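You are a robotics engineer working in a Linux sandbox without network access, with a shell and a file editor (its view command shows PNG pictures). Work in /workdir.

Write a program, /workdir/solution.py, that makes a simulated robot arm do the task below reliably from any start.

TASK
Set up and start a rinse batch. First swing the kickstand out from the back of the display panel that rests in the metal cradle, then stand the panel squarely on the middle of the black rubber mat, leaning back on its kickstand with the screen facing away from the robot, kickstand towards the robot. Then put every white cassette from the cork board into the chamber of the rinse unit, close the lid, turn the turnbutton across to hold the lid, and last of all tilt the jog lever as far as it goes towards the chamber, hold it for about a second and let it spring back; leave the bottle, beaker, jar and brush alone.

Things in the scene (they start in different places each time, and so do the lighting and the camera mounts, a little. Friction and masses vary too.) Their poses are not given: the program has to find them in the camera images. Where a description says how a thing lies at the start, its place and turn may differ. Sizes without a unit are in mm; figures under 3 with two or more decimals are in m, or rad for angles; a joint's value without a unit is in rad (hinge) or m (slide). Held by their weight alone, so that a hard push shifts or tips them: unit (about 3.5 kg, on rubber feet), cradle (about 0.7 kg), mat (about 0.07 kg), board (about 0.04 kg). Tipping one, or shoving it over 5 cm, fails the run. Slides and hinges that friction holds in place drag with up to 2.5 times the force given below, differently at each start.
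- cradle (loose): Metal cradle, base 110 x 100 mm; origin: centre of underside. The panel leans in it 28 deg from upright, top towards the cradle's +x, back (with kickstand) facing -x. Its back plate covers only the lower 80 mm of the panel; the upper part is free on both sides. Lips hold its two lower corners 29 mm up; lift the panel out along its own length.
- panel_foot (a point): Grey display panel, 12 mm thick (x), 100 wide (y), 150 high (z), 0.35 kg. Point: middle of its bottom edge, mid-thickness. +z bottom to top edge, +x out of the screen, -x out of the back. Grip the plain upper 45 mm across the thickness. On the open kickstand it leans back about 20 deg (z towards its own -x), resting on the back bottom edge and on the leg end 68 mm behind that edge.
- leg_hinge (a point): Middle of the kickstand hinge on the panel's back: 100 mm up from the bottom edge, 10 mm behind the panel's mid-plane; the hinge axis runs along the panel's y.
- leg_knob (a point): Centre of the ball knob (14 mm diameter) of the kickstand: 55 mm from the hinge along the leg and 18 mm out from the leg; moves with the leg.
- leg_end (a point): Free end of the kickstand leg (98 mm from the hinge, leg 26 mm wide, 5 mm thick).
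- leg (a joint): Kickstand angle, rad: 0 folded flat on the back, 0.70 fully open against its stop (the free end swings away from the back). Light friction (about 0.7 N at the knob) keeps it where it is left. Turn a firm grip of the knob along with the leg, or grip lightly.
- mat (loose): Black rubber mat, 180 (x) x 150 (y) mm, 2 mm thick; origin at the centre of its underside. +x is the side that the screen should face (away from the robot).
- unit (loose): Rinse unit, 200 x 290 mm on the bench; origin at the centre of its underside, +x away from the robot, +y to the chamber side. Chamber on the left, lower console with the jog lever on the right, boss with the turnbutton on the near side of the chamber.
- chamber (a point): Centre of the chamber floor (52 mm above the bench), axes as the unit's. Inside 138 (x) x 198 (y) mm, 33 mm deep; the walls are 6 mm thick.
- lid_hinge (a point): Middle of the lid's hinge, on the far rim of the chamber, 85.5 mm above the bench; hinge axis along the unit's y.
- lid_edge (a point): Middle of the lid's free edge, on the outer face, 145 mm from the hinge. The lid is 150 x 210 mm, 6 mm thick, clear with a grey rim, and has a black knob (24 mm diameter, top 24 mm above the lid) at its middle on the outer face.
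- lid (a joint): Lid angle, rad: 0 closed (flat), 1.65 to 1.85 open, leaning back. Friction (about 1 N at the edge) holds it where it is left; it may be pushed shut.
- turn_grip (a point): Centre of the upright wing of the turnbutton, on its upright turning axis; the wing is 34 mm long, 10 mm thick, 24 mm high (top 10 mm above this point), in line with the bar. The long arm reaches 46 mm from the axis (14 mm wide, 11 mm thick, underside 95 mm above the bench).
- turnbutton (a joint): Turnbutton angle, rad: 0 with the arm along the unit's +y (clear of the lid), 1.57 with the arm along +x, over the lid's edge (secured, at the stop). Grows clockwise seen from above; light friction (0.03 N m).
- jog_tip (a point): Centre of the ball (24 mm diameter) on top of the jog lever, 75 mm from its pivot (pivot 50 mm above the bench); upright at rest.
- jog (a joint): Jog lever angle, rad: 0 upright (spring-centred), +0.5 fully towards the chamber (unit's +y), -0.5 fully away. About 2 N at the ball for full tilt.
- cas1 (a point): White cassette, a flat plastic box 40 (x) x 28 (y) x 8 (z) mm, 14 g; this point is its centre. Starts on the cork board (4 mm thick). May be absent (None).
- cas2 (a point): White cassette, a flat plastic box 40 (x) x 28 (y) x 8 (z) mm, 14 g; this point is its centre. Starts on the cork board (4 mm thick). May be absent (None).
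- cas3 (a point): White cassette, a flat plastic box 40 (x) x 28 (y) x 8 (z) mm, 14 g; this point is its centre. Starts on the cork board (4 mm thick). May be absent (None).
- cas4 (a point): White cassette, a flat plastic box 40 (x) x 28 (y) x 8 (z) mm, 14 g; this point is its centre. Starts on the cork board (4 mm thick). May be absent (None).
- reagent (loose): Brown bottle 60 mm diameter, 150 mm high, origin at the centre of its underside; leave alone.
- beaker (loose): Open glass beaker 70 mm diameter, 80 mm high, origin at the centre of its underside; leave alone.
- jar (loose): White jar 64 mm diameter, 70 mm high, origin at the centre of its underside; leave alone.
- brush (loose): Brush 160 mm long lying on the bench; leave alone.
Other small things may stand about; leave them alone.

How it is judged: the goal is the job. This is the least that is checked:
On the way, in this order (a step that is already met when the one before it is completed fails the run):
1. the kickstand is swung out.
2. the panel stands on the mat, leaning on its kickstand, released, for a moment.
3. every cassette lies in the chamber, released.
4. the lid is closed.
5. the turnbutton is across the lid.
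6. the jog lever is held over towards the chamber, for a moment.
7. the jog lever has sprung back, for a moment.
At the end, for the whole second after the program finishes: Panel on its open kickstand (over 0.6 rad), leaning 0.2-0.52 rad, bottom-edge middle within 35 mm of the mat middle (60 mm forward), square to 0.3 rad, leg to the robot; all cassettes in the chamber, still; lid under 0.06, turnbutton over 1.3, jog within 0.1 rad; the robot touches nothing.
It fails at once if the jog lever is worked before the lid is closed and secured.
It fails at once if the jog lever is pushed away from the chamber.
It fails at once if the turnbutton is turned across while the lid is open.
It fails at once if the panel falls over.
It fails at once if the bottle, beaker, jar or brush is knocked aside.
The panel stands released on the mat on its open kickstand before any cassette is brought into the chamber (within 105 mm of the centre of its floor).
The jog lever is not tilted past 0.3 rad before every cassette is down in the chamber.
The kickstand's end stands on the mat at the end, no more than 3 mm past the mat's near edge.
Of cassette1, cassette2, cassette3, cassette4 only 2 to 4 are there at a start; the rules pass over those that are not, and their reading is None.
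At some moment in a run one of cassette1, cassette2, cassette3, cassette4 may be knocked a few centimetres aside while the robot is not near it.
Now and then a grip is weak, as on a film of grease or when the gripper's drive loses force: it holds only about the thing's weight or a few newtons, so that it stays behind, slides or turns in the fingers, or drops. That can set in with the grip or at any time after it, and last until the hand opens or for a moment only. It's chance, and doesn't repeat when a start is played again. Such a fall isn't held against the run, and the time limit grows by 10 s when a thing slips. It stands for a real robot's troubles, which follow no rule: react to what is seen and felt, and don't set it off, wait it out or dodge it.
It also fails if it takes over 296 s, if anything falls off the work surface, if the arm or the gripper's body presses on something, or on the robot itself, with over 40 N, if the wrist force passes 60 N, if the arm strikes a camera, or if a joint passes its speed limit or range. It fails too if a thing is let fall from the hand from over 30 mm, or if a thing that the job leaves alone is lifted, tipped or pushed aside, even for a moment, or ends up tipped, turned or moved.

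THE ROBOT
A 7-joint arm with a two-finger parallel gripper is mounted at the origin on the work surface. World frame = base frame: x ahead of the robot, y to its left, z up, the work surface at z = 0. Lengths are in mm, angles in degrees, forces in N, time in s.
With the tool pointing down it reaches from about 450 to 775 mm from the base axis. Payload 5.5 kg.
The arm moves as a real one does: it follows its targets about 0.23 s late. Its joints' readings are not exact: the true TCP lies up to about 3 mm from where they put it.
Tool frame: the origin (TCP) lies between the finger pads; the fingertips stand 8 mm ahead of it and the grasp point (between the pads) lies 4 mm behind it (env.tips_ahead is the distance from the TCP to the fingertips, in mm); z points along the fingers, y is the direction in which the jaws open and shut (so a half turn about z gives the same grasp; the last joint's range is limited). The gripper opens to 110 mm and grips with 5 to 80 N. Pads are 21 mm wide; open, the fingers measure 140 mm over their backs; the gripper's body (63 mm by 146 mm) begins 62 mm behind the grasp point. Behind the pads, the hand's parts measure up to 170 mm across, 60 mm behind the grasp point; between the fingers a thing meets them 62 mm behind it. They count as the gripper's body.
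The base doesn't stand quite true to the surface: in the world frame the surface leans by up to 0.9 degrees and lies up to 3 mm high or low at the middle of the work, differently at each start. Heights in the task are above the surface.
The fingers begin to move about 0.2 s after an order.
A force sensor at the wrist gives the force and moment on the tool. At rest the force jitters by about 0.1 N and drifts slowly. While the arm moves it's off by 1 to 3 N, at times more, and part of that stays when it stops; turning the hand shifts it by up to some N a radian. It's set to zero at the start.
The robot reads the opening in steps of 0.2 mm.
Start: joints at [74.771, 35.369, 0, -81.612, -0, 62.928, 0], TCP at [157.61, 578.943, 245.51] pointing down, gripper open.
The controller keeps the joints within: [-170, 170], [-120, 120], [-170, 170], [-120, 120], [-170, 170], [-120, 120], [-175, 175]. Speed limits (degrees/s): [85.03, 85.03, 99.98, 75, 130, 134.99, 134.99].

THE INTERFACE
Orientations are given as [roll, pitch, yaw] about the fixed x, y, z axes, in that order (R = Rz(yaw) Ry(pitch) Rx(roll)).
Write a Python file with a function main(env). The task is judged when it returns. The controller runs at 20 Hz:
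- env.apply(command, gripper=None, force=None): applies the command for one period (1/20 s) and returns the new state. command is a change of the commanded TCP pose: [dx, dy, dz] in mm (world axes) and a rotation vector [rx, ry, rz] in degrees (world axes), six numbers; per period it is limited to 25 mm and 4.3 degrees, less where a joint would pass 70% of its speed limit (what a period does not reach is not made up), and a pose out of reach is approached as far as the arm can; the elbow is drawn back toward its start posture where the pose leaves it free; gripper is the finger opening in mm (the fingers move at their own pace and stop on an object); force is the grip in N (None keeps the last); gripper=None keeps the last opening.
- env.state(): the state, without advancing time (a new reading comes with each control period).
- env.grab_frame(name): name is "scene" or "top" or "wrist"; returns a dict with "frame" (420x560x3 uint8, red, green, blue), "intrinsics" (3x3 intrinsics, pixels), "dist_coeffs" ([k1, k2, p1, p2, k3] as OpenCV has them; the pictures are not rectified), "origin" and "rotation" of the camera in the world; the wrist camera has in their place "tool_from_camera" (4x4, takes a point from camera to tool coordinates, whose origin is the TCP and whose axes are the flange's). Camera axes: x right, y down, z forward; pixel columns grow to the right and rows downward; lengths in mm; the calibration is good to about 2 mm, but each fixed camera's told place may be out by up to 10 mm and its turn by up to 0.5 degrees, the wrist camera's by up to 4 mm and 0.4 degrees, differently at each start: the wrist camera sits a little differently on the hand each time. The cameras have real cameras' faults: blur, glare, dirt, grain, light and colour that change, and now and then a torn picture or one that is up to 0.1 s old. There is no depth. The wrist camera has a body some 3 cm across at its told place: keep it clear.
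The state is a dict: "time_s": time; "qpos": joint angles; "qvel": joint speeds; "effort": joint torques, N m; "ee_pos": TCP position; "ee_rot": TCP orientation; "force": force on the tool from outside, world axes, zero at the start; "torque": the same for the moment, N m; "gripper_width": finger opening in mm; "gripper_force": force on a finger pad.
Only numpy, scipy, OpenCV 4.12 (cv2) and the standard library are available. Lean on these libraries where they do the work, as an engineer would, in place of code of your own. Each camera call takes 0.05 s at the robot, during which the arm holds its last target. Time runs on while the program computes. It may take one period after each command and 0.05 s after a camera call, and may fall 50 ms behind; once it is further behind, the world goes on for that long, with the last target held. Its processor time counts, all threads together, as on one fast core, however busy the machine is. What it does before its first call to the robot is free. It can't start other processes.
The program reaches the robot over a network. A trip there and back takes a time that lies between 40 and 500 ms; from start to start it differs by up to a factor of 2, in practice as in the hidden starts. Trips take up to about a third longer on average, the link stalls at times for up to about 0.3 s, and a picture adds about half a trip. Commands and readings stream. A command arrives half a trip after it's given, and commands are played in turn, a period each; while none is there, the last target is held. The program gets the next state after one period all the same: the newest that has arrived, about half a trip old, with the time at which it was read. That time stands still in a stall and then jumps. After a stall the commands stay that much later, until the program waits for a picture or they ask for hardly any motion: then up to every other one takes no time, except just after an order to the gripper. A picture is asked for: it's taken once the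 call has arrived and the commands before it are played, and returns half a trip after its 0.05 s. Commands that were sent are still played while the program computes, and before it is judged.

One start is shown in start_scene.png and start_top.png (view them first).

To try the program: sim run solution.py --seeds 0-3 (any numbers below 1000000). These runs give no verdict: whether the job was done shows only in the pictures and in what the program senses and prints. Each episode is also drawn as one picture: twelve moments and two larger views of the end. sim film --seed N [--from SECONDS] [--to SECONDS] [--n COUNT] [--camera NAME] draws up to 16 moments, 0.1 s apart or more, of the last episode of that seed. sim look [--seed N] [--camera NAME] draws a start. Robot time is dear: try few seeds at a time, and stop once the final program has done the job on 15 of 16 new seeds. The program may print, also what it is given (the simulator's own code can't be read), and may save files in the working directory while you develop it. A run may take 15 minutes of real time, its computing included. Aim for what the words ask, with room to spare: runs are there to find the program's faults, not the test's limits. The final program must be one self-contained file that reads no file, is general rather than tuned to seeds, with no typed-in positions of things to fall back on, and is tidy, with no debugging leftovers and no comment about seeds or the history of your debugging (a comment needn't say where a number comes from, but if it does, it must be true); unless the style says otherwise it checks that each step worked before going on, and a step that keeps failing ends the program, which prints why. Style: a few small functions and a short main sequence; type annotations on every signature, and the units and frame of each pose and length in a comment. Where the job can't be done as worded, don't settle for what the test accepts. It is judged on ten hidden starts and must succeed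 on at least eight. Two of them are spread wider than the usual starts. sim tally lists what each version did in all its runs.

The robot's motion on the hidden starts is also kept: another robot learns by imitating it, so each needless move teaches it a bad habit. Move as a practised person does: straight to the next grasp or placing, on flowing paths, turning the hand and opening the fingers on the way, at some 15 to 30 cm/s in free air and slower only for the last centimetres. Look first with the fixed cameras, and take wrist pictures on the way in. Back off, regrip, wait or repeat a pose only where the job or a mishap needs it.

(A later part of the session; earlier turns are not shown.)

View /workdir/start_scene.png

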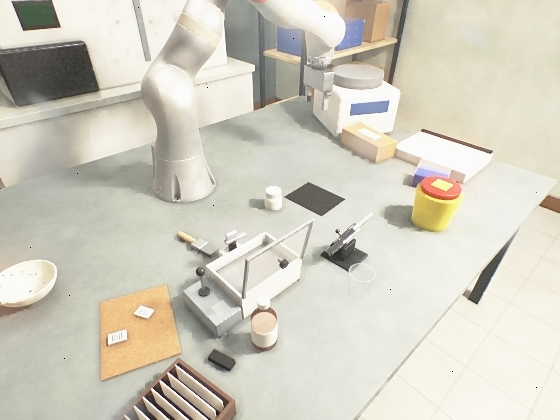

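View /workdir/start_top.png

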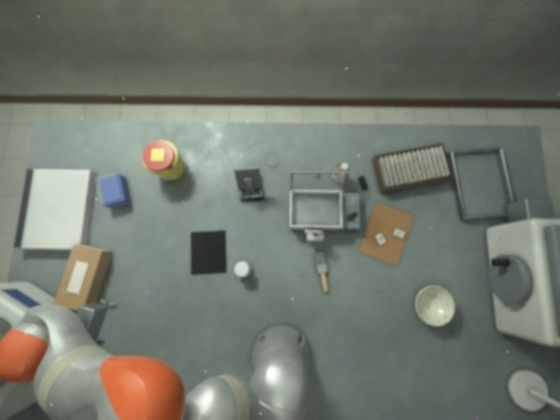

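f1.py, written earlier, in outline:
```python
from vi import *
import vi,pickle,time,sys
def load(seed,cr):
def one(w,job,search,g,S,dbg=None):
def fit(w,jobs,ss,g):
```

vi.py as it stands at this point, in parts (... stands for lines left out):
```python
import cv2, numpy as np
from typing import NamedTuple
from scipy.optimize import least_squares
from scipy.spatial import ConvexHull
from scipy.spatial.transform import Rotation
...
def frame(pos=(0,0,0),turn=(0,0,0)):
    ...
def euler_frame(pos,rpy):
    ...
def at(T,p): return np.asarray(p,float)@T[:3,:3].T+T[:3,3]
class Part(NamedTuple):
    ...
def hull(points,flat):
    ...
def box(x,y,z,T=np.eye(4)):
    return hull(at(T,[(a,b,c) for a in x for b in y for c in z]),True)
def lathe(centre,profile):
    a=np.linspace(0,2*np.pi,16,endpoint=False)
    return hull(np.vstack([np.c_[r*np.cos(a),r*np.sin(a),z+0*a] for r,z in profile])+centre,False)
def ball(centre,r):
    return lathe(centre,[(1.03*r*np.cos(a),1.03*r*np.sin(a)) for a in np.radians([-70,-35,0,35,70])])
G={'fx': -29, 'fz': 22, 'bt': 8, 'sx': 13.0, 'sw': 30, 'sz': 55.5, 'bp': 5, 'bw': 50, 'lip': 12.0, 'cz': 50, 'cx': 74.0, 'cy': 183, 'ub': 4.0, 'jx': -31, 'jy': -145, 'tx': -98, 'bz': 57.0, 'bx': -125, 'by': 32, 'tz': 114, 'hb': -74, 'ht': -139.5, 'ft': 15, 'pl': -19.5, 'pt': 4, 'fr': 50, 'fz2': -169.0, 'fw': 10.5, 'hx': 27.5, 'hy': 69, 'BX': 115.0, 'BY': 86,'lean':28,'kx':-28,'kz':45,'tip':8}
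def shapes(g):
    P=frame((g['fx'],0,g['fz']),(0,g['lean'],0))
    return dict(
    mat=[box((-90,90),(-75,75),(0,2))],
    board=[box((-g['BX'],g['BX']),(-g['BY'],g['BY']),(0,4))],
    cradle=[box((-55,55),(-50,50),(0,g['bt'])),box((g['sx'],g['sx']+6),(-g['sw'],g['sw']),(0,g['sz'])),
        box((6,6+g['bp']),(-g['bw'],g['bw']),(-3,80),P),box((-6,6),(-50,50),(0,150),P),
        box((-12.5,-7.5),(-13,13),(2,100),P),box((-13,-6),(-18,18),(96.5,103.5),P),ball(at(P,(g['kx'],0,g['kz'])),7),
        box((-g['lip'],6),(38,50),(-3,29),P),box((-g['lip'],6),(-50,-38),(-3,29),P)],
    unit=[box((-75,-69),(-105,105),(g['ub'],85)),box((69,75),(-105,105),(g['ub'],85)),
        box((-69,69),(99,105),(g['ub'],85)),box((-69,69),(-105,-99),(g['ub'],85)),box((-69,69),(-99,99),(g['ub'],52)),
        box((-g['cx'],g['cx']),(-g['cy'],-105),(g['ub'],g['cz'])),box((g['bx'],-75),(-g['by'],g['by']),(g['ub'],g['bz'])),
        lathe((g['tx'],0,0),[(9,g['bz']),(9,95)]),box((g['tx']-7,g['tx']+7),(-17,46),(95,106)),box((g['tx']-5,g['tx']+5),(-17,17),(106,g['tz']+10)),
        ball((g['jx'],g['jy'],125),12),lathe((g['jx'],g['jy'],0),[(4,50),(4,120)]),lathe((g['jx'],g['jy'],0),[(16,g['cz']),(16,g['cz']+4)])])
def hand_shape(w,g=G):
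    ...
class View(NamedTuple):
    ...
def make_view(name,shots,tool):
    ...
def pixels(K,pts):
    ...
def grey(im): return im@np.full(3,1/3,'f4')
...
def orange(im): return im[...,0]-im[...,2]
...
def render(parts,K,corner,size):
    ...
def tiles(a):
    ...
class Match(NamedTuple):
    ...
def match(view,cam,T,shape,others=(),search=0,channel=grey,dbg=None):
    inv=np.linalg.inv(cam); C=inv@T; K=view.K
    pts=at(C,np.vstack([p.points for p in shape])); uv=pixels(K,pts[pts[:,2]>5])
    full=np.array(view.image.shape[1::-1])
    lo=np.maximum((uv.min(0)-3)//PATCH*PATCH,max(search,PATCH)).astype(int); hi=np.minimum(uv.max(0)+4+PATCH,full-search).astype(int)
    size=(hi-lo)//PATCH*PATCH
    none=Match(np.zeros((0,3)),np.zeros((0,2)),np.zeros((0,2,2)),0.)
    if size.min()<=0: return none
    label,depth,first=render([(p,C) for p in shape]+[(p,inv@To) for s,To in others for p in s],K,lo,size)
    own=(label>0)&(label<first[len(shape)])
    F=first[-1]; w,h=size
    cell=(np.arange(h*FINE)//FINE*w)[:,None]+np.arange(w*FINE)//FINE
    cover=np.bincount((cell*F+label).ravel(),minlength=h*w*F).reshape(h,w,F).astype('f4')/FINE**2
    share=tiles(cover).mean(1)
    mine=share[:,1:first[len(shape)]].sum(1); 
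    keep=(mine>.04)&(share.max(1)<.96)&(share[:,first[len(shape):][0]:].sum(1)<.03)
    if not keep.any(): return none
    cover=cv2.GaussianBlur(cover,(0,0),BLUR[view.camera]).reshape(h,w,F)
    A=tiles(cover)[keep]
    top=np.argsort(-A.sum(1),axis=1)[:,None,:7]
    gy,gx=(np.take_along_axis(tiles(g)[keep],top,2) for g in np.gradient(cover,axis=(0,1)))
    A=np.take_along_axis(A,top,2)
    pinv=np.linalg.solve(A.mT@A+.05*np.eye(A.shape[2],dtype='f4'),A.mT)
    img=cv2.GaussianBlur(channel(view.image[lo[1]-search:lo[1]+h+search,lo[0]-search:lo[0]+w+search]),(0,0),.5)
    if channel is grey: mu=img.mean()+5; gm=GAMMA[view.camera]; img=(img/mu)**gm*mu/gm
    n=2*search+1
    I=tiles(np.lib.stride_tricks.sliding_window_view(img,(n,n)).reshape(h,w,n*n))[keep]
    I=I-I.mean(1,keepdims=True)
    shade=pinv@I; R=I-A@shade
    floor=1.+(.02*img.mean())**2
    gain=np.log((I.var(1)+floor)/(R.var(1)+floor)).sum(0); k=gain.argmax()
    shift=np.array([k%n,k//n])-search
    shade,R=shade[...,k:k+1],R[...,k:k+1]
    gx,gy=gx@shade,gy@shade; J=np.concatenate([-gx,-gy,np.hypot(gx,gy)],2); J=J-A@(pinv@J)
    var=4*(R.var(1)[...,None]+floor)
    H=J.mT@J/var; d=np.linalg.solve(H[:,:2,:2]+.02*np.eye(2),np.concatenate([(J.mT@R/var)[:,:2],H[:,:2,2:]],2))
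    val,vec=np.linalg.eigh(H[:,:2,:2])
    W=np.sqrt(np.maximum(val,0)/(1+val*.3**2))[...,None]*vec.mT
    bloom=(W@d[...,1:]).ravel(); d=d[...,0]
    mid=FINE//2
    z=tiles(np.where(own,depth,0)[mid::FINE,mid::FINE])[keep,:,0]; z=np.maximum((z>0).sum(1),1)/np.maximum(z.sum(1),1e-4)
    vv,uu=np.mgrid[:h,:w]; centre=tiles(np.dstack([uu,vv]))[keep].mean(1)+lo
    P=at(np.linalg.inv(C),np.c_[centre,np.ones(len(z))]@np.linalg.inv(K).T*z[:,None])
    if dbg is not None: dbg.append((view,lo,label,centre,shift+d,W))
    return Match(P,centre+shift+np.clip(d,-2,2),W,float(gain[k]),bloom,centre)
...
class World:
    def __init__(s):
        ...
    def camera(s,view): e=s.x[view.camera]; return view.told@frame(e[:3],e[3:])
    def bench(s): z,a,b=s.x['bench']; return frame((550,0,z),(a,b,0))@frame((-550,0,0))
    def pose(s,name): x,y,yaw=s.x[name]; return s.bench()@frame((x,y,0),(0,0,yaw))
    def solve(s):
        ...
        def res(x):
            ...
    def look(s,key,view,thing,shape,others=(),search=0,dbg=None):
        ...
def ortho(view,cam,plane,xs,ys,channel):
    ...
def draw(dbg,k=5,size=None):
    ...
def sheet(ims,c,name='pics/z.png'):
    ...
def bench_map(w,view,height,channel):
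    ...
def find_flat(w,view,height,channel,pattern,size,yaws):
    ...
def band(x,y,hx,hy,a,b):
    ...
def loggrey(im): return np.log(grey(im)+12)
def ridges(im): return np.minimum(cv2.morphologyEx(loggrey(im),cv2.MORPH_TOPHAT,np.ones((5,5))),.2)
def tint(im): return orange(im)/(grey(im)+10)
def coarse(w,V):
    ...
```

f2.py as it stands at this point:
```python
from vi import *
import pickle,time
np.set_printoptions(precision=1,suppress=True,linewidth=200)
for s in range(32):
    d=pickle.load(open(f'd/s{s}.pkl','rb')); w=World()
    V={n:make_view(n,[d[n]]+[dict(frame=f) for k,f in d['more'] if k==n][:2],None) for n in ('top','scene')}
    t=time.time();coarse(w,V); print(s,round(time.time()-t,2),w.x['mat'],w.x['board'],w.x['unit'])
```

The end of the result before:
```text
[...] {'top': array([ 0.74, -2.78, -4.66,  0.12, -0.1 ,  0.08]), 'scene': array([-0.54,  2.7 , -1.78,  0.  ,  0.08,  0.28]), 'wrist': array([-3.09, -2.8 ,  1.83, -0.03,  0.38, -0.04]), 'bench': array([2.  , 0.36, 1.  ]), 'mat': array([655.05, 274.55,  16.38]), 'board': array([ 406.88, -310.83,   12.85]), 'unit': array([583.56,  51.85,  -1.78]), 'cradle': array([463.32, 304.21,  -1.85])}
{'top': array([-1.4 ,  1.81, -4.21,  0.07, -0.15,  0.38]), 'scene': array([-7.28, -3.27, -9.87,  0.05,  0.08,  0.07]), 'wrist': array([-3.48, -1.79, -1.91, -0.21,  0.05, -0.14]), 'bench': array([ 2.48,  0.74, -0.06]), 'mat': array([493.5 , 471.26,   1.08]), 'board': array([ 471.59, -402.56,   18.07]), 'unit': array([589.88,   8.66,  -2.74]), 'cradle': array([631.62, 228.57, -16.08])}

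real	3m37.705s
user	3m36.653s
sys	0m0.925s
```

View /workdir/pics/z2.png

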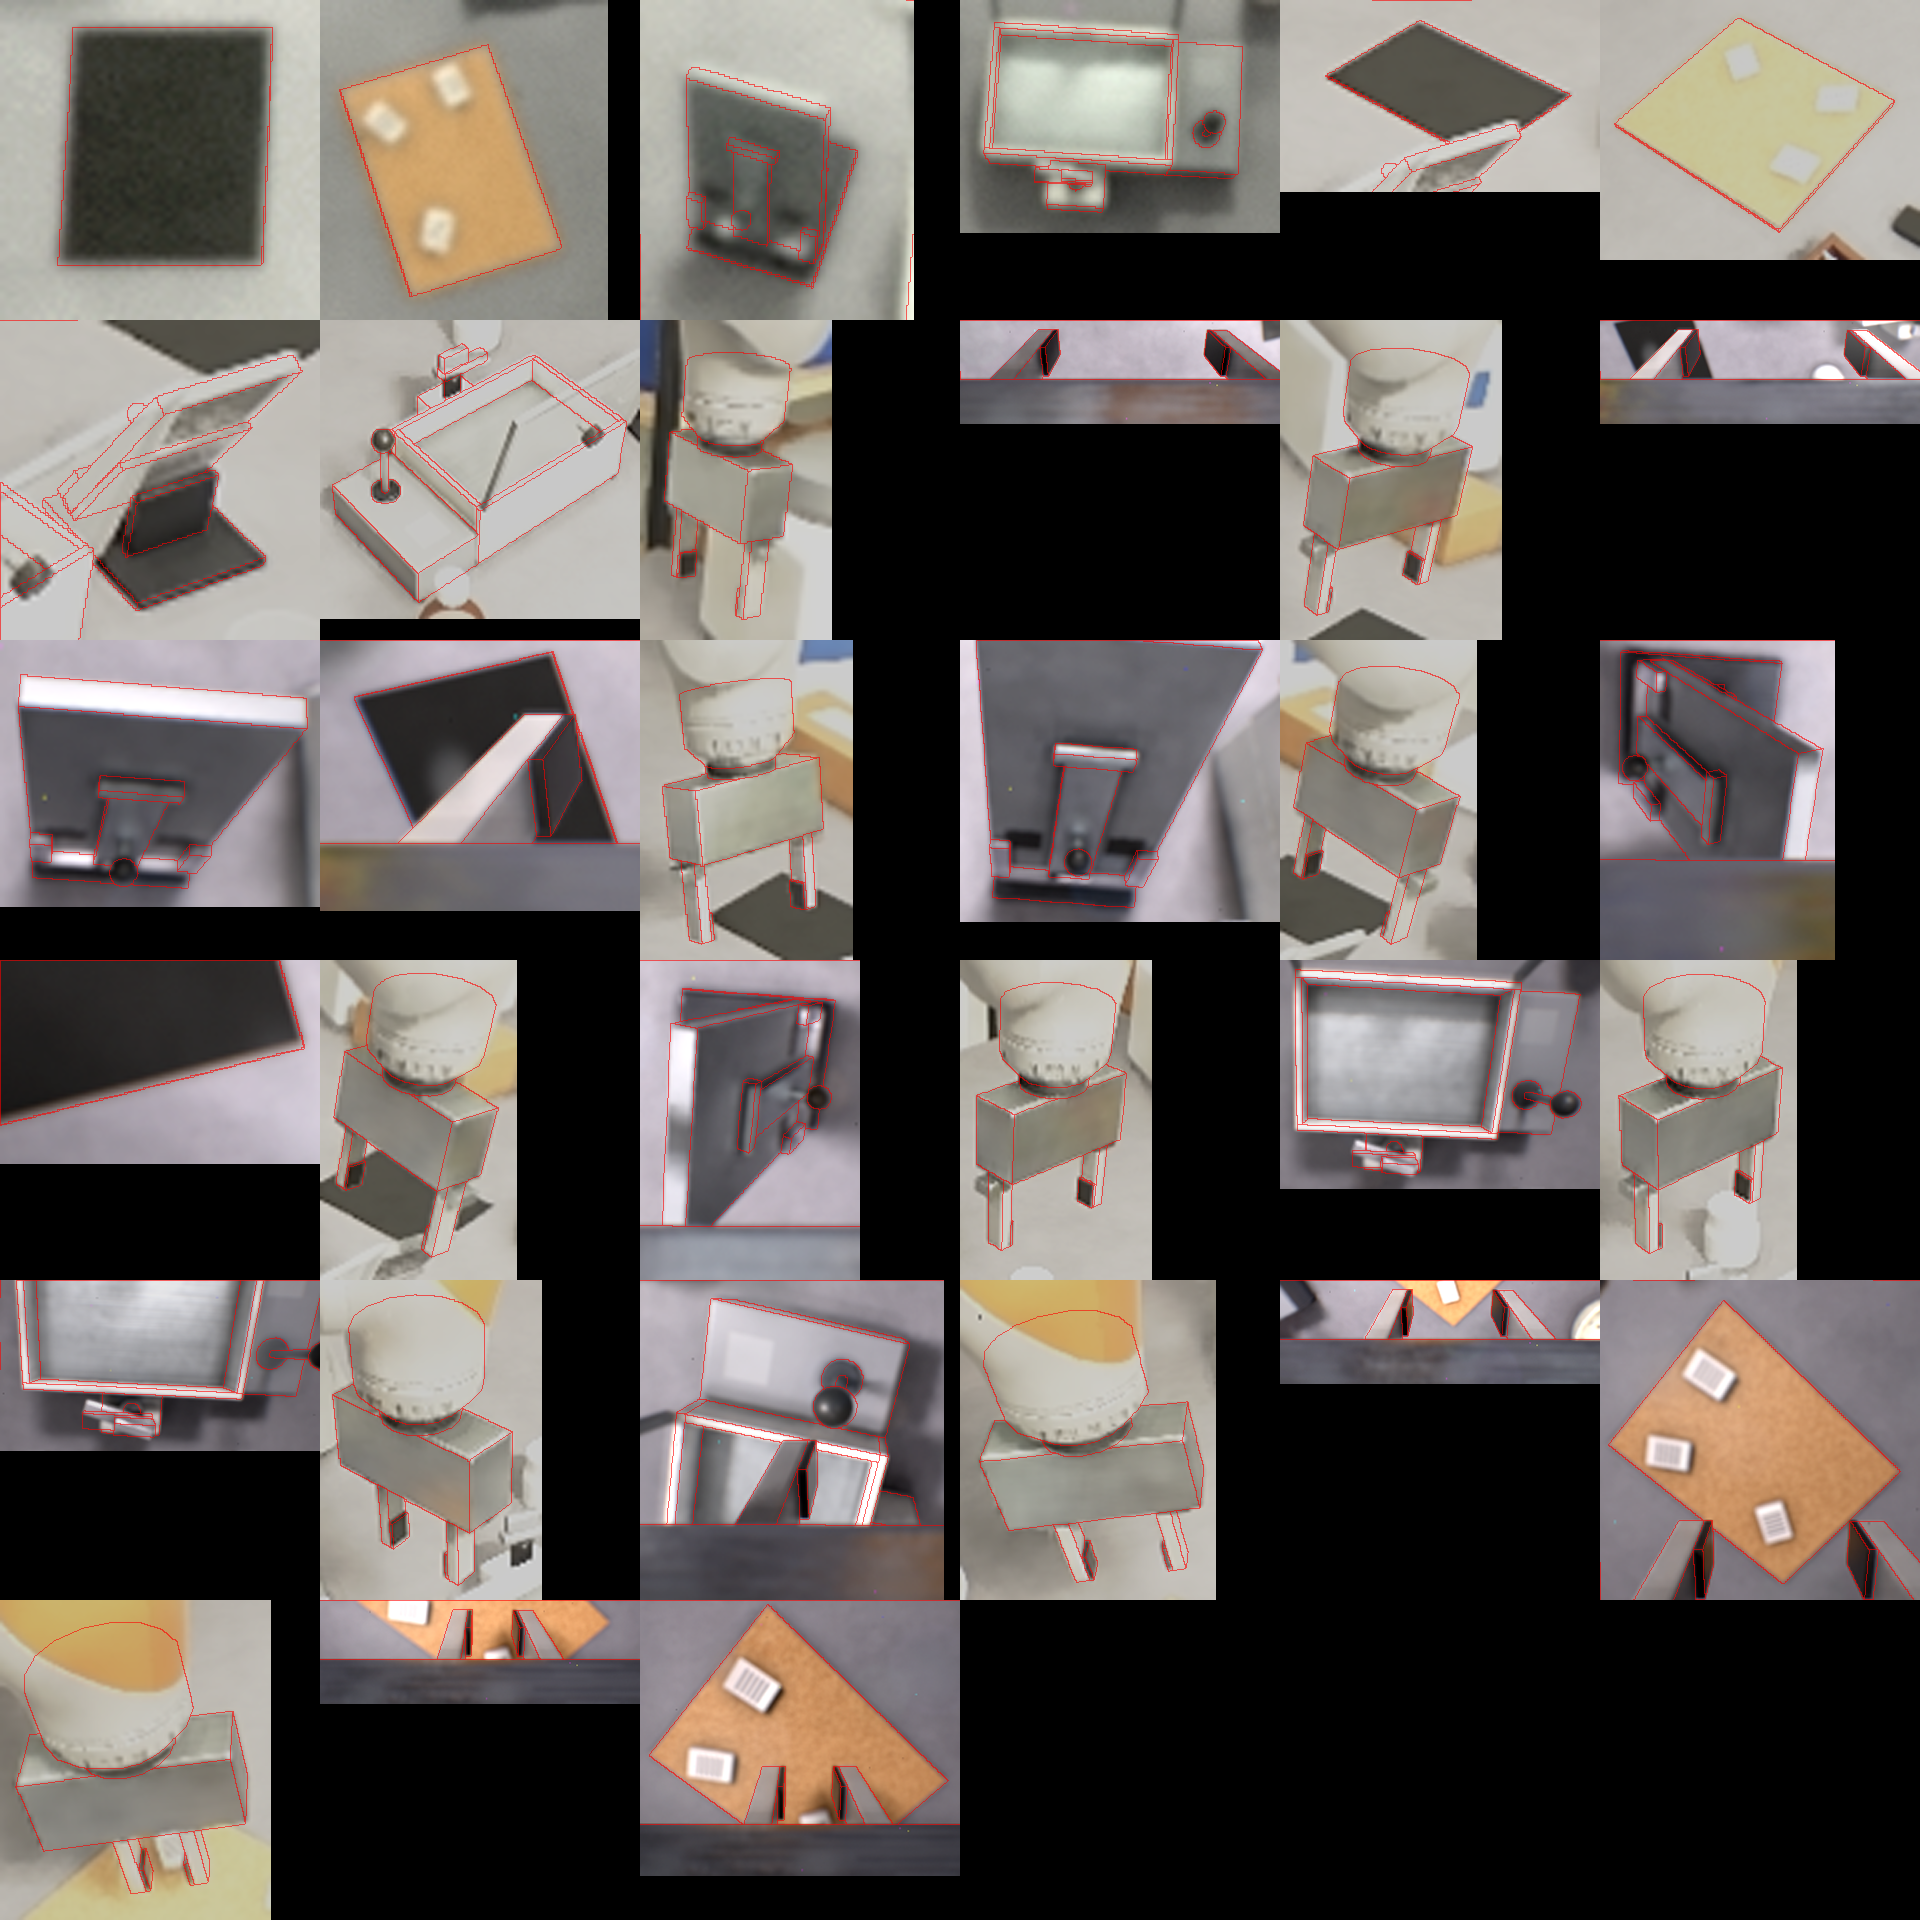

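```bash
cd /workdir; python3 - <<'E'
s=open('vi.py').read()
a=s.index("G={");b=s.index("def shapes")
s=s[:a]+"G={'fx': -29, 'fz': 22.5, 'bt': 7, 'sx': 10.5, 'sw': 32, 'sz': 54, 'bp': 5, 'bw': 49, 'lip': 12.0, 'cz': 50, 'cx': 75.0, 'cy': 183, 'ub': 4.0, 'jx': -31, 'jy': -145, 'tx': -98, 'bz': 59.0, 'bx': -125, 'by': 32, 'tz': 118, 'hb': -70, 'ht': -139, 'ft': 14.5, 'pl': -19, 'pt': 3.2, 'fr': 50, 'fz2': -169.0, 'fw': 10.5, 'hx': 25, 'hy': 72, 'BX': 115.0, 'BY': 85,'lean':28,'kx':-30.5,'kz':46,'tip':8}\n"+s[b:]
s+='''
SEAT=frame((-29,0,22.5),(0,28,0))
def cradle_candidates(w,views,K=5):
    base=np.array([(-55,-50,4),(55,-50,4),(55,50,4),(-55,50,4),(-55,-50,4)]); rim=at(SEAT,[(0,-50,20),(0,-50,150),(0,50,150),(0,50,20)])
    ends=np.array([*zip(base,base[1:]),*zip(rim,rim[1:])])
    pts=ends[:,:1]+np.linspace(.1,.9,5)[:,None]*(ends[:,1:]-ends[:,:1])
    grid=np.mgrid[150:800:10,-650:700:10,0:1].reshape(3,-1).T; r=np.hypot(grid[:,0],grid[:,1])
    ok=(r>390)&(r<790)
    for n,c in (('unit',160),('mat',110),('board',130)): ok&=np.linalg.norm(grid[:,:2]-w.x[n][:2],axis=1)>c
    grid=grid[ok]; yaws=np.arange(-60,81,10); score=np.zeros((len(yaws),len(grid)))
    for v in views:
        g=cv2.GaussianBlur(loggrey(v.image),(0,0),1); gx,gy=(cv2.Sobel(g,-1,*d)/8 for d in ((1,0),(0,1)))
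        maps=[]
        for a in np.arange(12)*np.pi/12:
            across,along=np.abs(gy*np.cos(a)-gx*np.sin(a)),np.abs(gx*np.cos(a)+gy*np.sin(a))
            e=np.maximum(across-2*along,0); maps.append(cv2.blur(cv2.dilate((e/(e+.04)).astype('f4'),np.ones((3,3))),(3,3)))
        maps=np.array(maps); C=np.linalg.inv(w.camera(v))@w.bench()
        origin=(at(C,grid)@v.K.T).astype('f4').T
        for i,yaw in enumerate(yaws):
            q=origin[:,None,None]+np.moveaxis(at(frame(turn=(0,0,yaw)),pts)@(v.K@C[:3,:3]).T,2,0).astype('f4')[...,None]
            x,y=q[0]/q[2],q[1]/q[2]
            b=np.rint(np.arctan2(y[:,-1:]-y[:,:1],x[:,-1:]-x[:,:1])*12/np.pi).astype(int)%12
            score[i]+=maps.take((b*420+(y+.5).astype(int))*560+(x+.5).astype(int),mode='clip').mean((0,1))
    out=[]
    for _ in range(K):
        i,j=np.unravel_index(score.argmax(),score.shape); out.append(np.r_[grid[j,:2],yaws[i],score[i,j]])
        score[max(i-1,0):i+2,np.linalg.norm(grid-grid[j],axis=1)<25]=0
    return out
'''
open('vi.py','w').write(s)
E
cat > f2.py <<'E'
from vi import *
import pickle,time,sys
np.set_printoptions(precision=1,suppress=True,linewidth=250)
def start(V,tool,wd,verbose=True):
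    w=World(); t0=time.time();coarse(w,V)
    def look(ts,search,dbg=None):
        sc=0
        for c in ('top','scene'):
            for t in ts:
                oth=[(SHAPES[o],w.pose(o)) for o in ('unit','cradle') if o!=t and t in('mat','cradle') and o in w.x]
                sc+=w.look((0,c,t),V[c],t,SHAPES[t],oth,search,dbg).score
        return sc
    for search in (7,2):
        look(('mat','board','unit'),search); w.look('h0',V['scene'],tool,hand_shape(wd),(),search); w.solve()
    t1=time.time(); C=cradle_candidates(w,[V['top'],V['scene']],4); t2=time.time(); sc=[]
    for c in C: w.x['cradle']=c[:3].astype(float); sc.append(look(['cradle'],2))
    w.x['cradle']=C[np.argmax(sc)][:3].astype(float); look(['cradle'],2); w.solve()
    for search in (1,0): dbg=[]; look(SHAPES,search,dbg); w.look('h0',V['scene'],tool,hand_shape(wd),(),search,dbg); w.solve()
    if verbose: print(np.diff([t0,t1,t2,time.time()]),[c*[1,1,1,10] for c in C],np.array(sc),w.x['cradle'],w.x['bench'],w.x['scene'])
    return w,dbg
if __name__=='__main__':
  ims=[]
  for s in range(32):
    d=pickle.load(open(f'd/s{s}.pkl','rb'))
    V={n:make_view(n,[d[n]]+[dict(frame=f) for k,f in d['more'] if k==n][:2],None) for n in ('top','scene')}
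    print(s,end=' '); w,dbg=start(V,euler_frame(d['state']['ee_pos'],d['state']['ee_rot']),d['state']['gripper_width'])
    ims+=draw([dbg[2],dbg[6]],size=240)
  sheet(ims,8)
E
OMP_NUM_THREADS=1 python3 f2.py | sed 's/array//g'
```

View /workdir/pics/z.png

```text
0 [0.6 0.2 0.3] [([520. , 350. ,  20. ,   9.1]), ([ 160. , -650. ,   80. ,    7.9]), ([ 530. , -130. ,    0. ,    7.3]), ([540. , 260. ,  10. ,   7.2])] [68.6 30.6 23.5 29.5] [516.  352.8  22. ] [1.1 0.6 0.2] [ 1.1  4.6  3.1 -0.4 -0.1  0. ]
1 [0.3 0.2 0.3] [([520. , 250. ,  30. ,   9.5]), ([510. , 250. ,  10. ,   7.9]), ([520. , 170. ,  10. ,   7.7]), ([ 180. , -640. ,   80. ,    7.7])] [50.4 43.2 20.2 30.7] [520.2 249.1  29.6] [-1.6  0.2  0.4] [ 1.  -5.   4.9 -0.   0.1  0.1]
2 [0.3 0.2 0.4] [([560. , 170. , -30. ,  12.5]), ([560. , 180. , -10. ,   9.6]), ([560. , 170. ,  80. ,   9.3]), ([560. , 170. ,  60. ,   8.9])] [56.9 61.1 55.9 45.8] [559.8 171.1 -14.6] [-0.6  0.2  0.1] [ 0.1  0.3 -3.  -0.2 -0.   0.1]
3 [0.3 0.1 0.3] [([690. , 130. ,   0. ,  13.6]), ([680. , 120. ,  20. ,  10.4]), ([680., 130., -20.,   9.]), ([660. , 130. ,   0. ,   8.6])] [113.3  63.4  50.1  55.3] [686.3 129.1   1. ] [-0.5  0.  -0.6] [ 0.  -1.5 -3.   0.2  0.   0.2]
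4 [0.3 0.2 0.3] [([510. , 210. ,  20. ,   9.9]), ([500., 260.,  10.,   9.]), ([490. , 230. ,  20. ,   8.4]), ([470., 240., -10.,   8.])] [53.2 31.6 40.7 38. ] [505.2 208.3  22.8] [1.3 0.  0.8] [ 1.7  3.8  5.9 -0.2  0.3 -0. ]
5 [0.4 0.2 0.5] [([480. , 290. , -20. ,  11.5]), ([490. , 290. ,   0. ,   9.3]), ([480., 290.,  80.,   9.]), ([480. , 260. , -10. ,   8.3])] [69.1 48.8 49.6 51.1] [473.9 289.9 -14.3] [-0.7  0.8  0.1] [ 0.1 -1.2  1.7 -0.   0.3  0.1]
6 [0.4 0.2 0.5] [([460. , 310. ,   0. ,  12.6]), ([470. , 290. , -20. ,   9.7]), ([480. , 290. ,   0. ,   9.5]), ([480. , 320. ,  20. ,   9.5])] [84.3 37.5 45.3 34.9] [462.8 304.7  -1. ] [2.3 0.6 0.7] [ 2.1  0.   3.5 -0.1  0.   0.1]
7 [0.4 0.2 0.4] [([560. , 280. ,  40. ,  11.9]), ([540. , 300. ,  40. ,   8.9]), ([560. , 270. ,  60. ,   8.5]), ([ 180. , -640. ,   80. ,    8.3])] [103.   75.9  52.   37.1] [555.1 285.4  40.9] [ 2.3  0.4 -0.1] [ 1.7  3.7  4.9 -0.1 -0.2  0. ]
8 [0.4 0.2 0.4] [([390. , 310. ,  30. ,  11.7]), ([400. , 310. ,  10. ,   9.7]), ([450. , 220. ,  20. ,   8.7]), ([410. , 290. ,  30. ,   8.6])] [54.1 37.6 34.3 46. ] [392.7 310.2  25.7] [ 2.  -0.1  0.5] [-2.3 -6.1 -1.   0.3 -0.  -0. ]
9 [0.4 0.2 0.4] [([400. , 280. ,   0. ,  11.7]), ([400. , 280. , -20. ,   9.6]), ([600. , 150. ,   0. ,   9.2]), ([410. , 250. , -10. ,   8.4])] [75.2 49.9 30.3 51.2] [401.  274.5  -2.2] [-0.7  0.1  0.5] [ 1.1  0.6 -1.6 -0.3  0.1  0. ]
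10 [0.4 0.2 0.4] [([660. , 210. ,  10. ,  10.7]), ([660. , 240. ,  20. ,   7.5]), ([670. , 180. ,   0. ,   7.3]), ([550. , 180. ,  10. ,   7.3])] [62.8 44.9 41.5 25.6] [660.2 212.8  13.6] [0.5 0.4 0.2] [-4.4  1.4  2.6 -0.1 -0.3 -0. ]
11 [0.4 0.2 0.4] [([370. , 380. , -10. ,  12.3]), ([370. , 380. ,  70. ,   9.4]), ([380. , 380. , -30. ,   8.8]), ([370. , 410. , -20. ,   7.8])] [88.2 60.1 55.6 52.4] [371.4 383.  -12.6] [-1.9 -0.3  0.1] [ 4.6 -1.1  1.1  0.   0.3  0.2]
12 [0.4 0.2 0.4] [([550. , 350. ,  30. ,  11.1]), ([550. , 350. , -60. ,   7.6]), ([560. , 360. ,  10. ,   7.1]), ([570. , 330. ,  20. ,   6.9])] [92.2 44.4 46.7 53. ] [550.8 349.3  28.4] [ 1.1 -0.5 -0.2] [-1.9 -3.2  3.9  0.4  0.   0. ]
13 [0.4 0.1 0.3] [([680. , 170. , -20. ,  11.7]), ([680. , 170. ,  80. ,   9.3]), ([690. , 170. ,   0. ,   8.9]), ([660. , 170. ,   0. ,   7.5])] [87.8 52.6 48.5 53.8] [676.  170.3 -16.6] [-0.2  0.2  0.3] [ 0.7  0.5 -2.7  0.1  0.  -0.2]
14 [0.3 0.1 0.3] [([530. , 480. ,   0. ,  12.2]), ([530. , 470. ,  20. ,  10.7]), ([530. , 450. ,   0. ,   9.8]), ([540. , 440. ,  20. ,   9.1])] [81.1 61.7 61.4 43.1] [525.  475.6   3.5] [ 0.3 -0.1 -0.2] [ 3.1  0.4  4.1 -0.2 -0.   0.2]
15 [0.4 0.2 0.4] [([410. , 470. ,  10. ,  11.6]), ([410. , 500. ,  10. ,   8.7]), ([420. , 440. ,  10. ,   8.4]), ([410., 470.,  30.,   8.])] [83.2 56.7 56.  49. ] [413.9 473.3  11.7] [-1.   0.6  0.3] [ 1.5 -2.9  1.7 -0.1 -0.2  0.1]
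16 [0.5 0.2 0.5] [([670. , 150. , -10. ,  10.7]), ([670. , 150. ,  80. ,   8.2]), ([680. , 150. ,  10. ,   7.5]), ([650. , 150. ,  10. ,   7.3])] [78.3 48.1 49.3 49.3] [668.3 147.1  -5.8] [ 0.1 -0.2  0.1] [-3.4 -2.2 -0.5  0.1 -0.2  0.1]
17 [0.4 0.2 0.4] [([410., 300.,   0.,  11.]), ([410. , 310. , -20. ,   9.3]), ([420. , 280. , -20. ,   8.3]), ([420. , 300. ,  80. ,   8.1])] [70.5 47.9 45.2 40.9] [412.6 298.4  -1.7] [-0.5  0.8  0.1] [-0.5 -3.   2.9  0.   0.   0.1]
18 [0.4 0.2 0.5] [([470., 370.,  20.,  12.]), ([470. , 340. ,  10. ,  10.5]), ([480. , 340. ,  30. ,   8.5]), ([480. , 370. ,   0. ,   8.5])] [71.3 53.2 45.9 38.4] [466.8 366.3  20.4] [ 0.6  0.5 -0.4] [-0.9 -0.4  2.   0.2 -0.3  0.1]
19 [0.4 0.2 0.5] [([450. , 480. ,   0. ,  12.4]), ([450. , 480. ,  20. ,   9.7]), ([450. , 510. ,   0. ,   9.6]), ([450. , 510. ,  20. ,   8.5])] [78.7 56.2 54.9 45.9] [451.  481.8   3.8] [ 1.   0.4 -0. ] [ 4.7  1.9  1.7 -0.2  0.2 -0. ]
20 [0.3 0.1 0.3] [([460. , 320. ,  10. ,  10.9]), ([500. , 220. ,  10. ,   9.1]), ([470. , 310. , -10. ,   8.9]), ([480. , 340. ,  20. ,   8.2])] [68.9 33.6 44.2 35.2] [463.8 321.    7.9] [ 2.9 -0.7 -0.1] [ 1.8 -0.5  2.2  0.2 -0.2  0. ]
21 [0.3 0.1 0.3] [([400. , 420. ,  20. ,  11.7]), ([410. , 390. ,  10. ,   8.8]), ([400. , 420. ,   0. ,   8.3]), ([410. , 390. ,  30. ,   7.9])] [94.  56.5 51.3 54.5] [401.3 414.6  18.3] [1.5 0.1 0.6] [ 2.   3.4  3.5 -0.2  0.1 -0.1]
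22 [0.3 0.1 0.3] [([420. , 370. ,   0. ,  11.2]), ([420. , 370. ,  20. ,   9.3]), ([420. , 340. ,  10. ,   8.7]), ([490. , -80. ,  10. ,   8.5])] [72.2 52.3 47.1 29. ] [420.9 372.9   3.3] [-0.2 -0.1  0.7] [ 0.5 -0.6 -2.3 -0.2  0.   0. ]
23 [0.3 0.1 0.3] [([500. , 290. ,  10. ,  11.9]), ([510. , 260. ,   0. ,   9.3]), ([520. , 270. ,  20. ,   9.2]), ([530. , 300. ,   0. ,   8.6])] [70.9 46.7 47.8 33.4] [507.  282.5  10.3] [ 1.8 -0.1 -0.2] [0.1 3.  0.2 0.1 0.  0.2]
24 [0.3 0.1 0.3] [([540. , 320. , -10. ,  11.3]), ([540. , 320. ,  80. ,   8.6]), ([510. , 320. , -10. ,   8.5]), ([540. , 290. , -10. ,   8.3])] [75.1 42.3 38.2 45.9] [537.5 316.7  -4.5] [ 1.7  0.5 -0.4] [ 2.6 -2.1  3.3  0.3  0.   0.1]
25 [0.3 0.1 0.4] [([500. , 300. ,  40. ,  10.7]), ([490., 330.,  30.,   8.]), ([490. , 320. , -60. ,   7.8]), ([510. , 300. , -50. ,   7.7])] [73.9 52.9 36.  42.2] [504.  303.8  37. ] [-1.3 -0.1  0.6] [ 3.2 -2.1  1.1  0.1 -0.1 -0.2]
26 [0.4 0.2 0.4] [([450. , 400. ,   0. ,  12.2]), ([460. , 390. , -20. ,   8.4]), ([450. , 430. ,   0. ,   8.4]), ([450. , 400. ,  20. ,   8.3])] [83.6 45.6 54.2 47.7] [450.4 405.3  -0.7] [-3.3  0.   0.4] [-3.1 -2.2 -3.4 -0.   0.1  0.2]
27 [0.4 0.1 0.3] [([630. , 230. , -10. ,  10.5]), ([630. , 230. ,  80. ,   9.1]), ([630. , 230. , -30. ,   8.7]), ([640. , 260. , -10. ,   7.5])] [81.4 49.3 48.6 38.9] [630.2 226.7 -12.8] [ 3.1  0.4 -0.2] [ 0.1 -0.1  2.1  0.3 -0.2  0.2]
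28 [0.3 0.2 0.3] [([640. , 220. ,  30. ,  11.8]), ([650. , 220. ,  50. ,   8.9]), ([650. , 220. , -60. ,   8.8]), ([620. , 220. ,  10. ,   8.4])] [75.5 56.9 44.2 45.3] [643.4 221.6  34.6] [-0.1  0.1 -0.1] [-0.6  0.2  2.3 -0.1 -0.3 -0. ]
29 [0.4 0.2 0.4] [([460. , 170. ,  20. ,  12.7]), ([460. , 140. ,  30. ,   8.7]), ([460. , 170. ,   0. ,   8.7]), ([450. , 200. ,  10. ,   8.5])] [71.9 36.3 43.7 38.8] [462.4 168.3  18.5] [ 1.1 -0.7  0.1] [ 2.3 -0.8  5.4  0.3 -0.1 -0.2]
30 [0.3 0.1 0.3] [([510. , 300. ,   0. ,  12.1]), ([510. , 270. ,   0. ,  10.6]), ([510. , 310. , -20. ,  10.2]), ([510. , 310. ,  80. ,   9.2])] [73.2 49.3 50.9 52.1] [508.8 306.2  -4.9] [ 0.5 -0.5 -0.1] [-4.5 -0.7  4.2  0.3 -0.3 -0.2]
31 [0.3 0.1 0.3] [([540. , 270. ,  30. ,  10.7]), ([540. , 270. ,  50. ,   8.4]), ([520. , 290. ,  30. ,   8.2]), ([540. , 270. , -60. ,   8.1])] [64.9 46.5 50.9 41.3] [535.8 274.8  32.4] [ 3.   0.3 -0.2] [3.9 5.4 1.2 0.  0.2 0.1]
```

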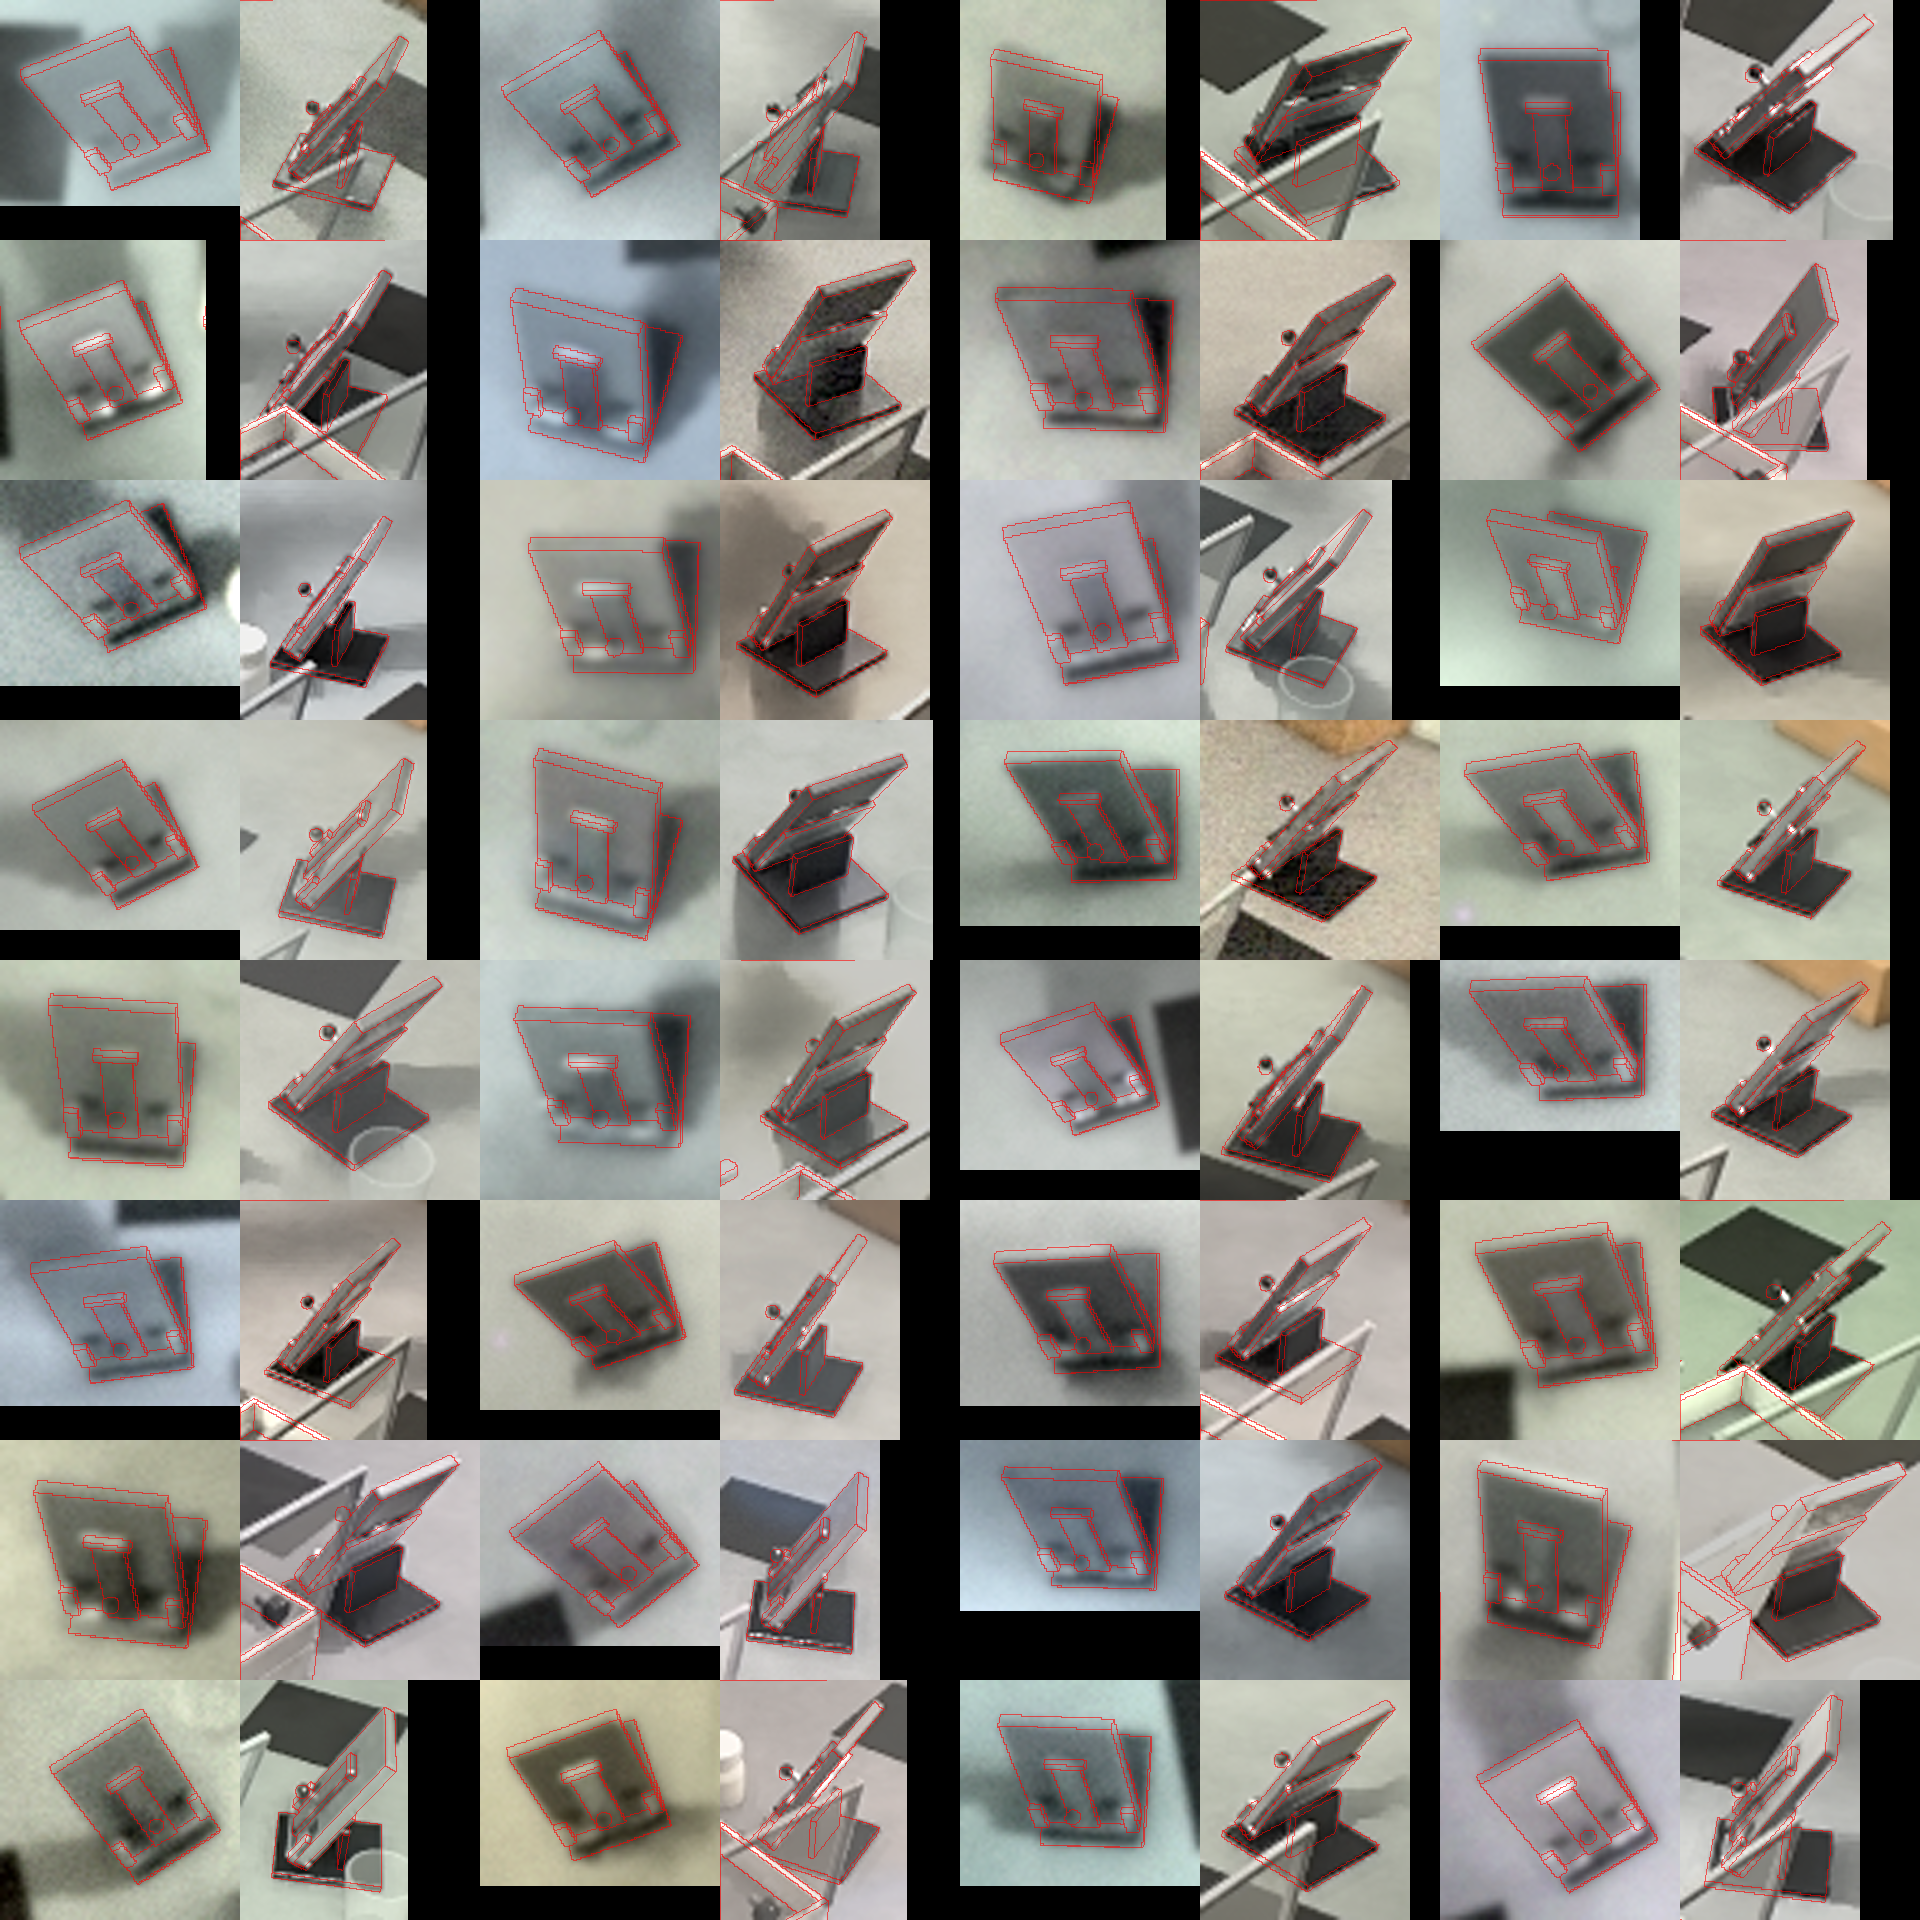

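```bash
cd /workdir; python3 - <<'E'
s=open('vi.py').read()
s=s.replace("    var=4*(R.var(1)[...,None]+floor)\n","""    rest=R-J@np.linalg.solve(J.mT@J+.1*(R.var(1)[...,None]+floor)*np.eye(3),J.mT@R)
    var=4*(rest.var(1)[...,None]+floor)
""")
open('vi.py','w').write(s)
E
cat > f4.py <<'E'
from f1 import *
import copy,f2
KN=at(SEAT,(-30.5,0,46))
def feat(w): return np.r_[at(w.pose('cradle'),KN),w.x['cradle'][2],at(w.pose('unit'),(-98,0,118)),at(w.pose('board'),(0,0,4))]
for seed,c in CR.items():
    w,J=load(seed,c); fit(w,J,(8,5,2,1,0,0,0,0),G); ref=feat(w); print(seed,ref,w.x['bench'],w.x['scene'],w.x['top'])
    V={j[1].camera:j[1] for j in J if j[0][0]==0}; j0=[j for j in J if j[0]==(0,'scene','hand')][0]
    w0,_=f2.start(V,j0[3],j0[4],False); print('  start',feat(w0)-ref)
    w0.seen[j0[0]]=w0.seen.pop('h0')
    base=[j for j in J if j[0][0]==0 and j[0][1]!='wrist']
    for nm,f in dict(again=lambda k:0,hover=lambda k:k==(2,'scene','hand'),hands=lambda k:k[1]=='scene' and k[0] in(2,4,6,9),wrist=lambda k:k[0]==2 or k==(0,'wrist','hand')).items():
        w=copy.deepcopy(w0); ex=[j for j in J if f(j[0]) and j not in []] if 0 else [j for j in J if f(j[0])]
        fit(w,ex,(7,2),G); fit(w,base+ex,(0,0,0),G); print('  ',nm,feat(w)-ref)
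E
OMP_NUM_THREADS=1 python3 f4.py;  OMP_NUM_THREADS=1 python3 f2.py | sed 's/array//g' | sed -n '3p;28p'
```

```text
24 [ 510.6  315.1   82.    -7.5  425.4   68.   118.7  530.  -288.6    1.2] [ 0.9  0.7 -0.5] [ -4.1   2.3 -10.2   0.2   0.3  -0. ] [ 7.2 -5.  -6.7  0.3  0.2  0.2]
  start [-8.   4.  -0.7  3.1 -7.   5.7  0.6 -7.3  9.6  2.1]
   again [-7.8  3.1 -0.1  3.3 -6.3  5.3  1.3 -5.6  9.3  2.7]
   hover [-4.4  0.4 -0.1  3.2 -3.1  2.5  0.9 -2.6  5.9  1.8]
   hands [ 0.1 -4.9  1.5  3.2  0.7 -3.2  2.   1.  -0.7  2.1]
   wrist [-0.5  0.1 -1.2  0.5 -1.2  0.3 -0.6 -0.4  3.1 -0.9]
6 [ 430.6  305.    83.7   -2.   487.8   54.2  121.5  407.4 -310.9    6.6] [1.9 0.4 1.1] [-0.2  3.1 -1.8  0.   0.1  0.3] [ 0.9 -2.7 -4.   0.1 -0.1  0.1]
  start [-0.6 -1.8  1.5  1.3 -0.2  2.   0.8  0.2  4.8 -1.2]
   again [-0.3 -2.   1.9  1.3 -0.1  1.6  1.1  0.2  5.  -0.9]
   hover [ 0.4 -3.7  1.9  1.2  0.4 -0.2  1.2  0.4  3.2 -0.6]
   hands [ 2.1 -6.1  2.3  1.3  1.8 -2.8  1.9  1.4 -0.2  0.8]
   wrist [ 0.2 -0.1 -0.2 -0.  -0.4  1.1 -1.2 -0.   2.8 -2.4]
27 [ 598.9  236.9   82.9  -16.   492.    11.8  120.6  471.7 -402.7    1.1] [2.4 0.8 0. ] [-7.  -2.6 -9.8  0.1  0.1  0.1] [-1.8  1.8 -4.6  0.1 -0.1  0.4]
  start [-2.9 -3.2 -0.5  3.1 -1.   1.4  0.7  2.1  5.7  3.4]
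   again [-2.4 -2.2 -0.9  1.8 -1.5  1.2 -0.1  0.5  5.7  2.5]
   hover [-2.2 -1.7  0.   1.9 -1.3  1.8  0.6  1.2  6.   3.1]
   hands [ 2.7 -8.3  3.5  2.   2.7 -4.8  3.4  4.7 -1.7  5. ]
   wrist [-0.2 -0.5  0.1  0.5  0.1  1.   0.1  2.1  4.8  0.3]
2 [0.4 0.1 0.3] [([560. , 170. , -30. ,  12.4]), ([560. , 180. , -10. ,   9.6]), ([560. , 170. ,  80. ,   9.3]), ([560. , 170. ,  60. ,   8.9])] [56.8 61.  55.6 45.7] [561.3 168.2 -12.4] [-0.6  0.4  0.2] [-0.4  1.4 -3.8 -0.2  0.  -0. ]
27 [0.3 0.1 0.3] [([630. , 230. , -10. ,  10.6]), ([630., 230.,  80.,   9.]), ([630. , 230. , -30. ,   8.7]), ([640. , 260. , -10. ,   7.4])] [81.4 49.2 48.1 38.8] [630.3 226.4 -13.2] [ 3.2  0.4 -0.1] [ 0.1  0.2  2.2  0.3 -0.2  0.2]
```

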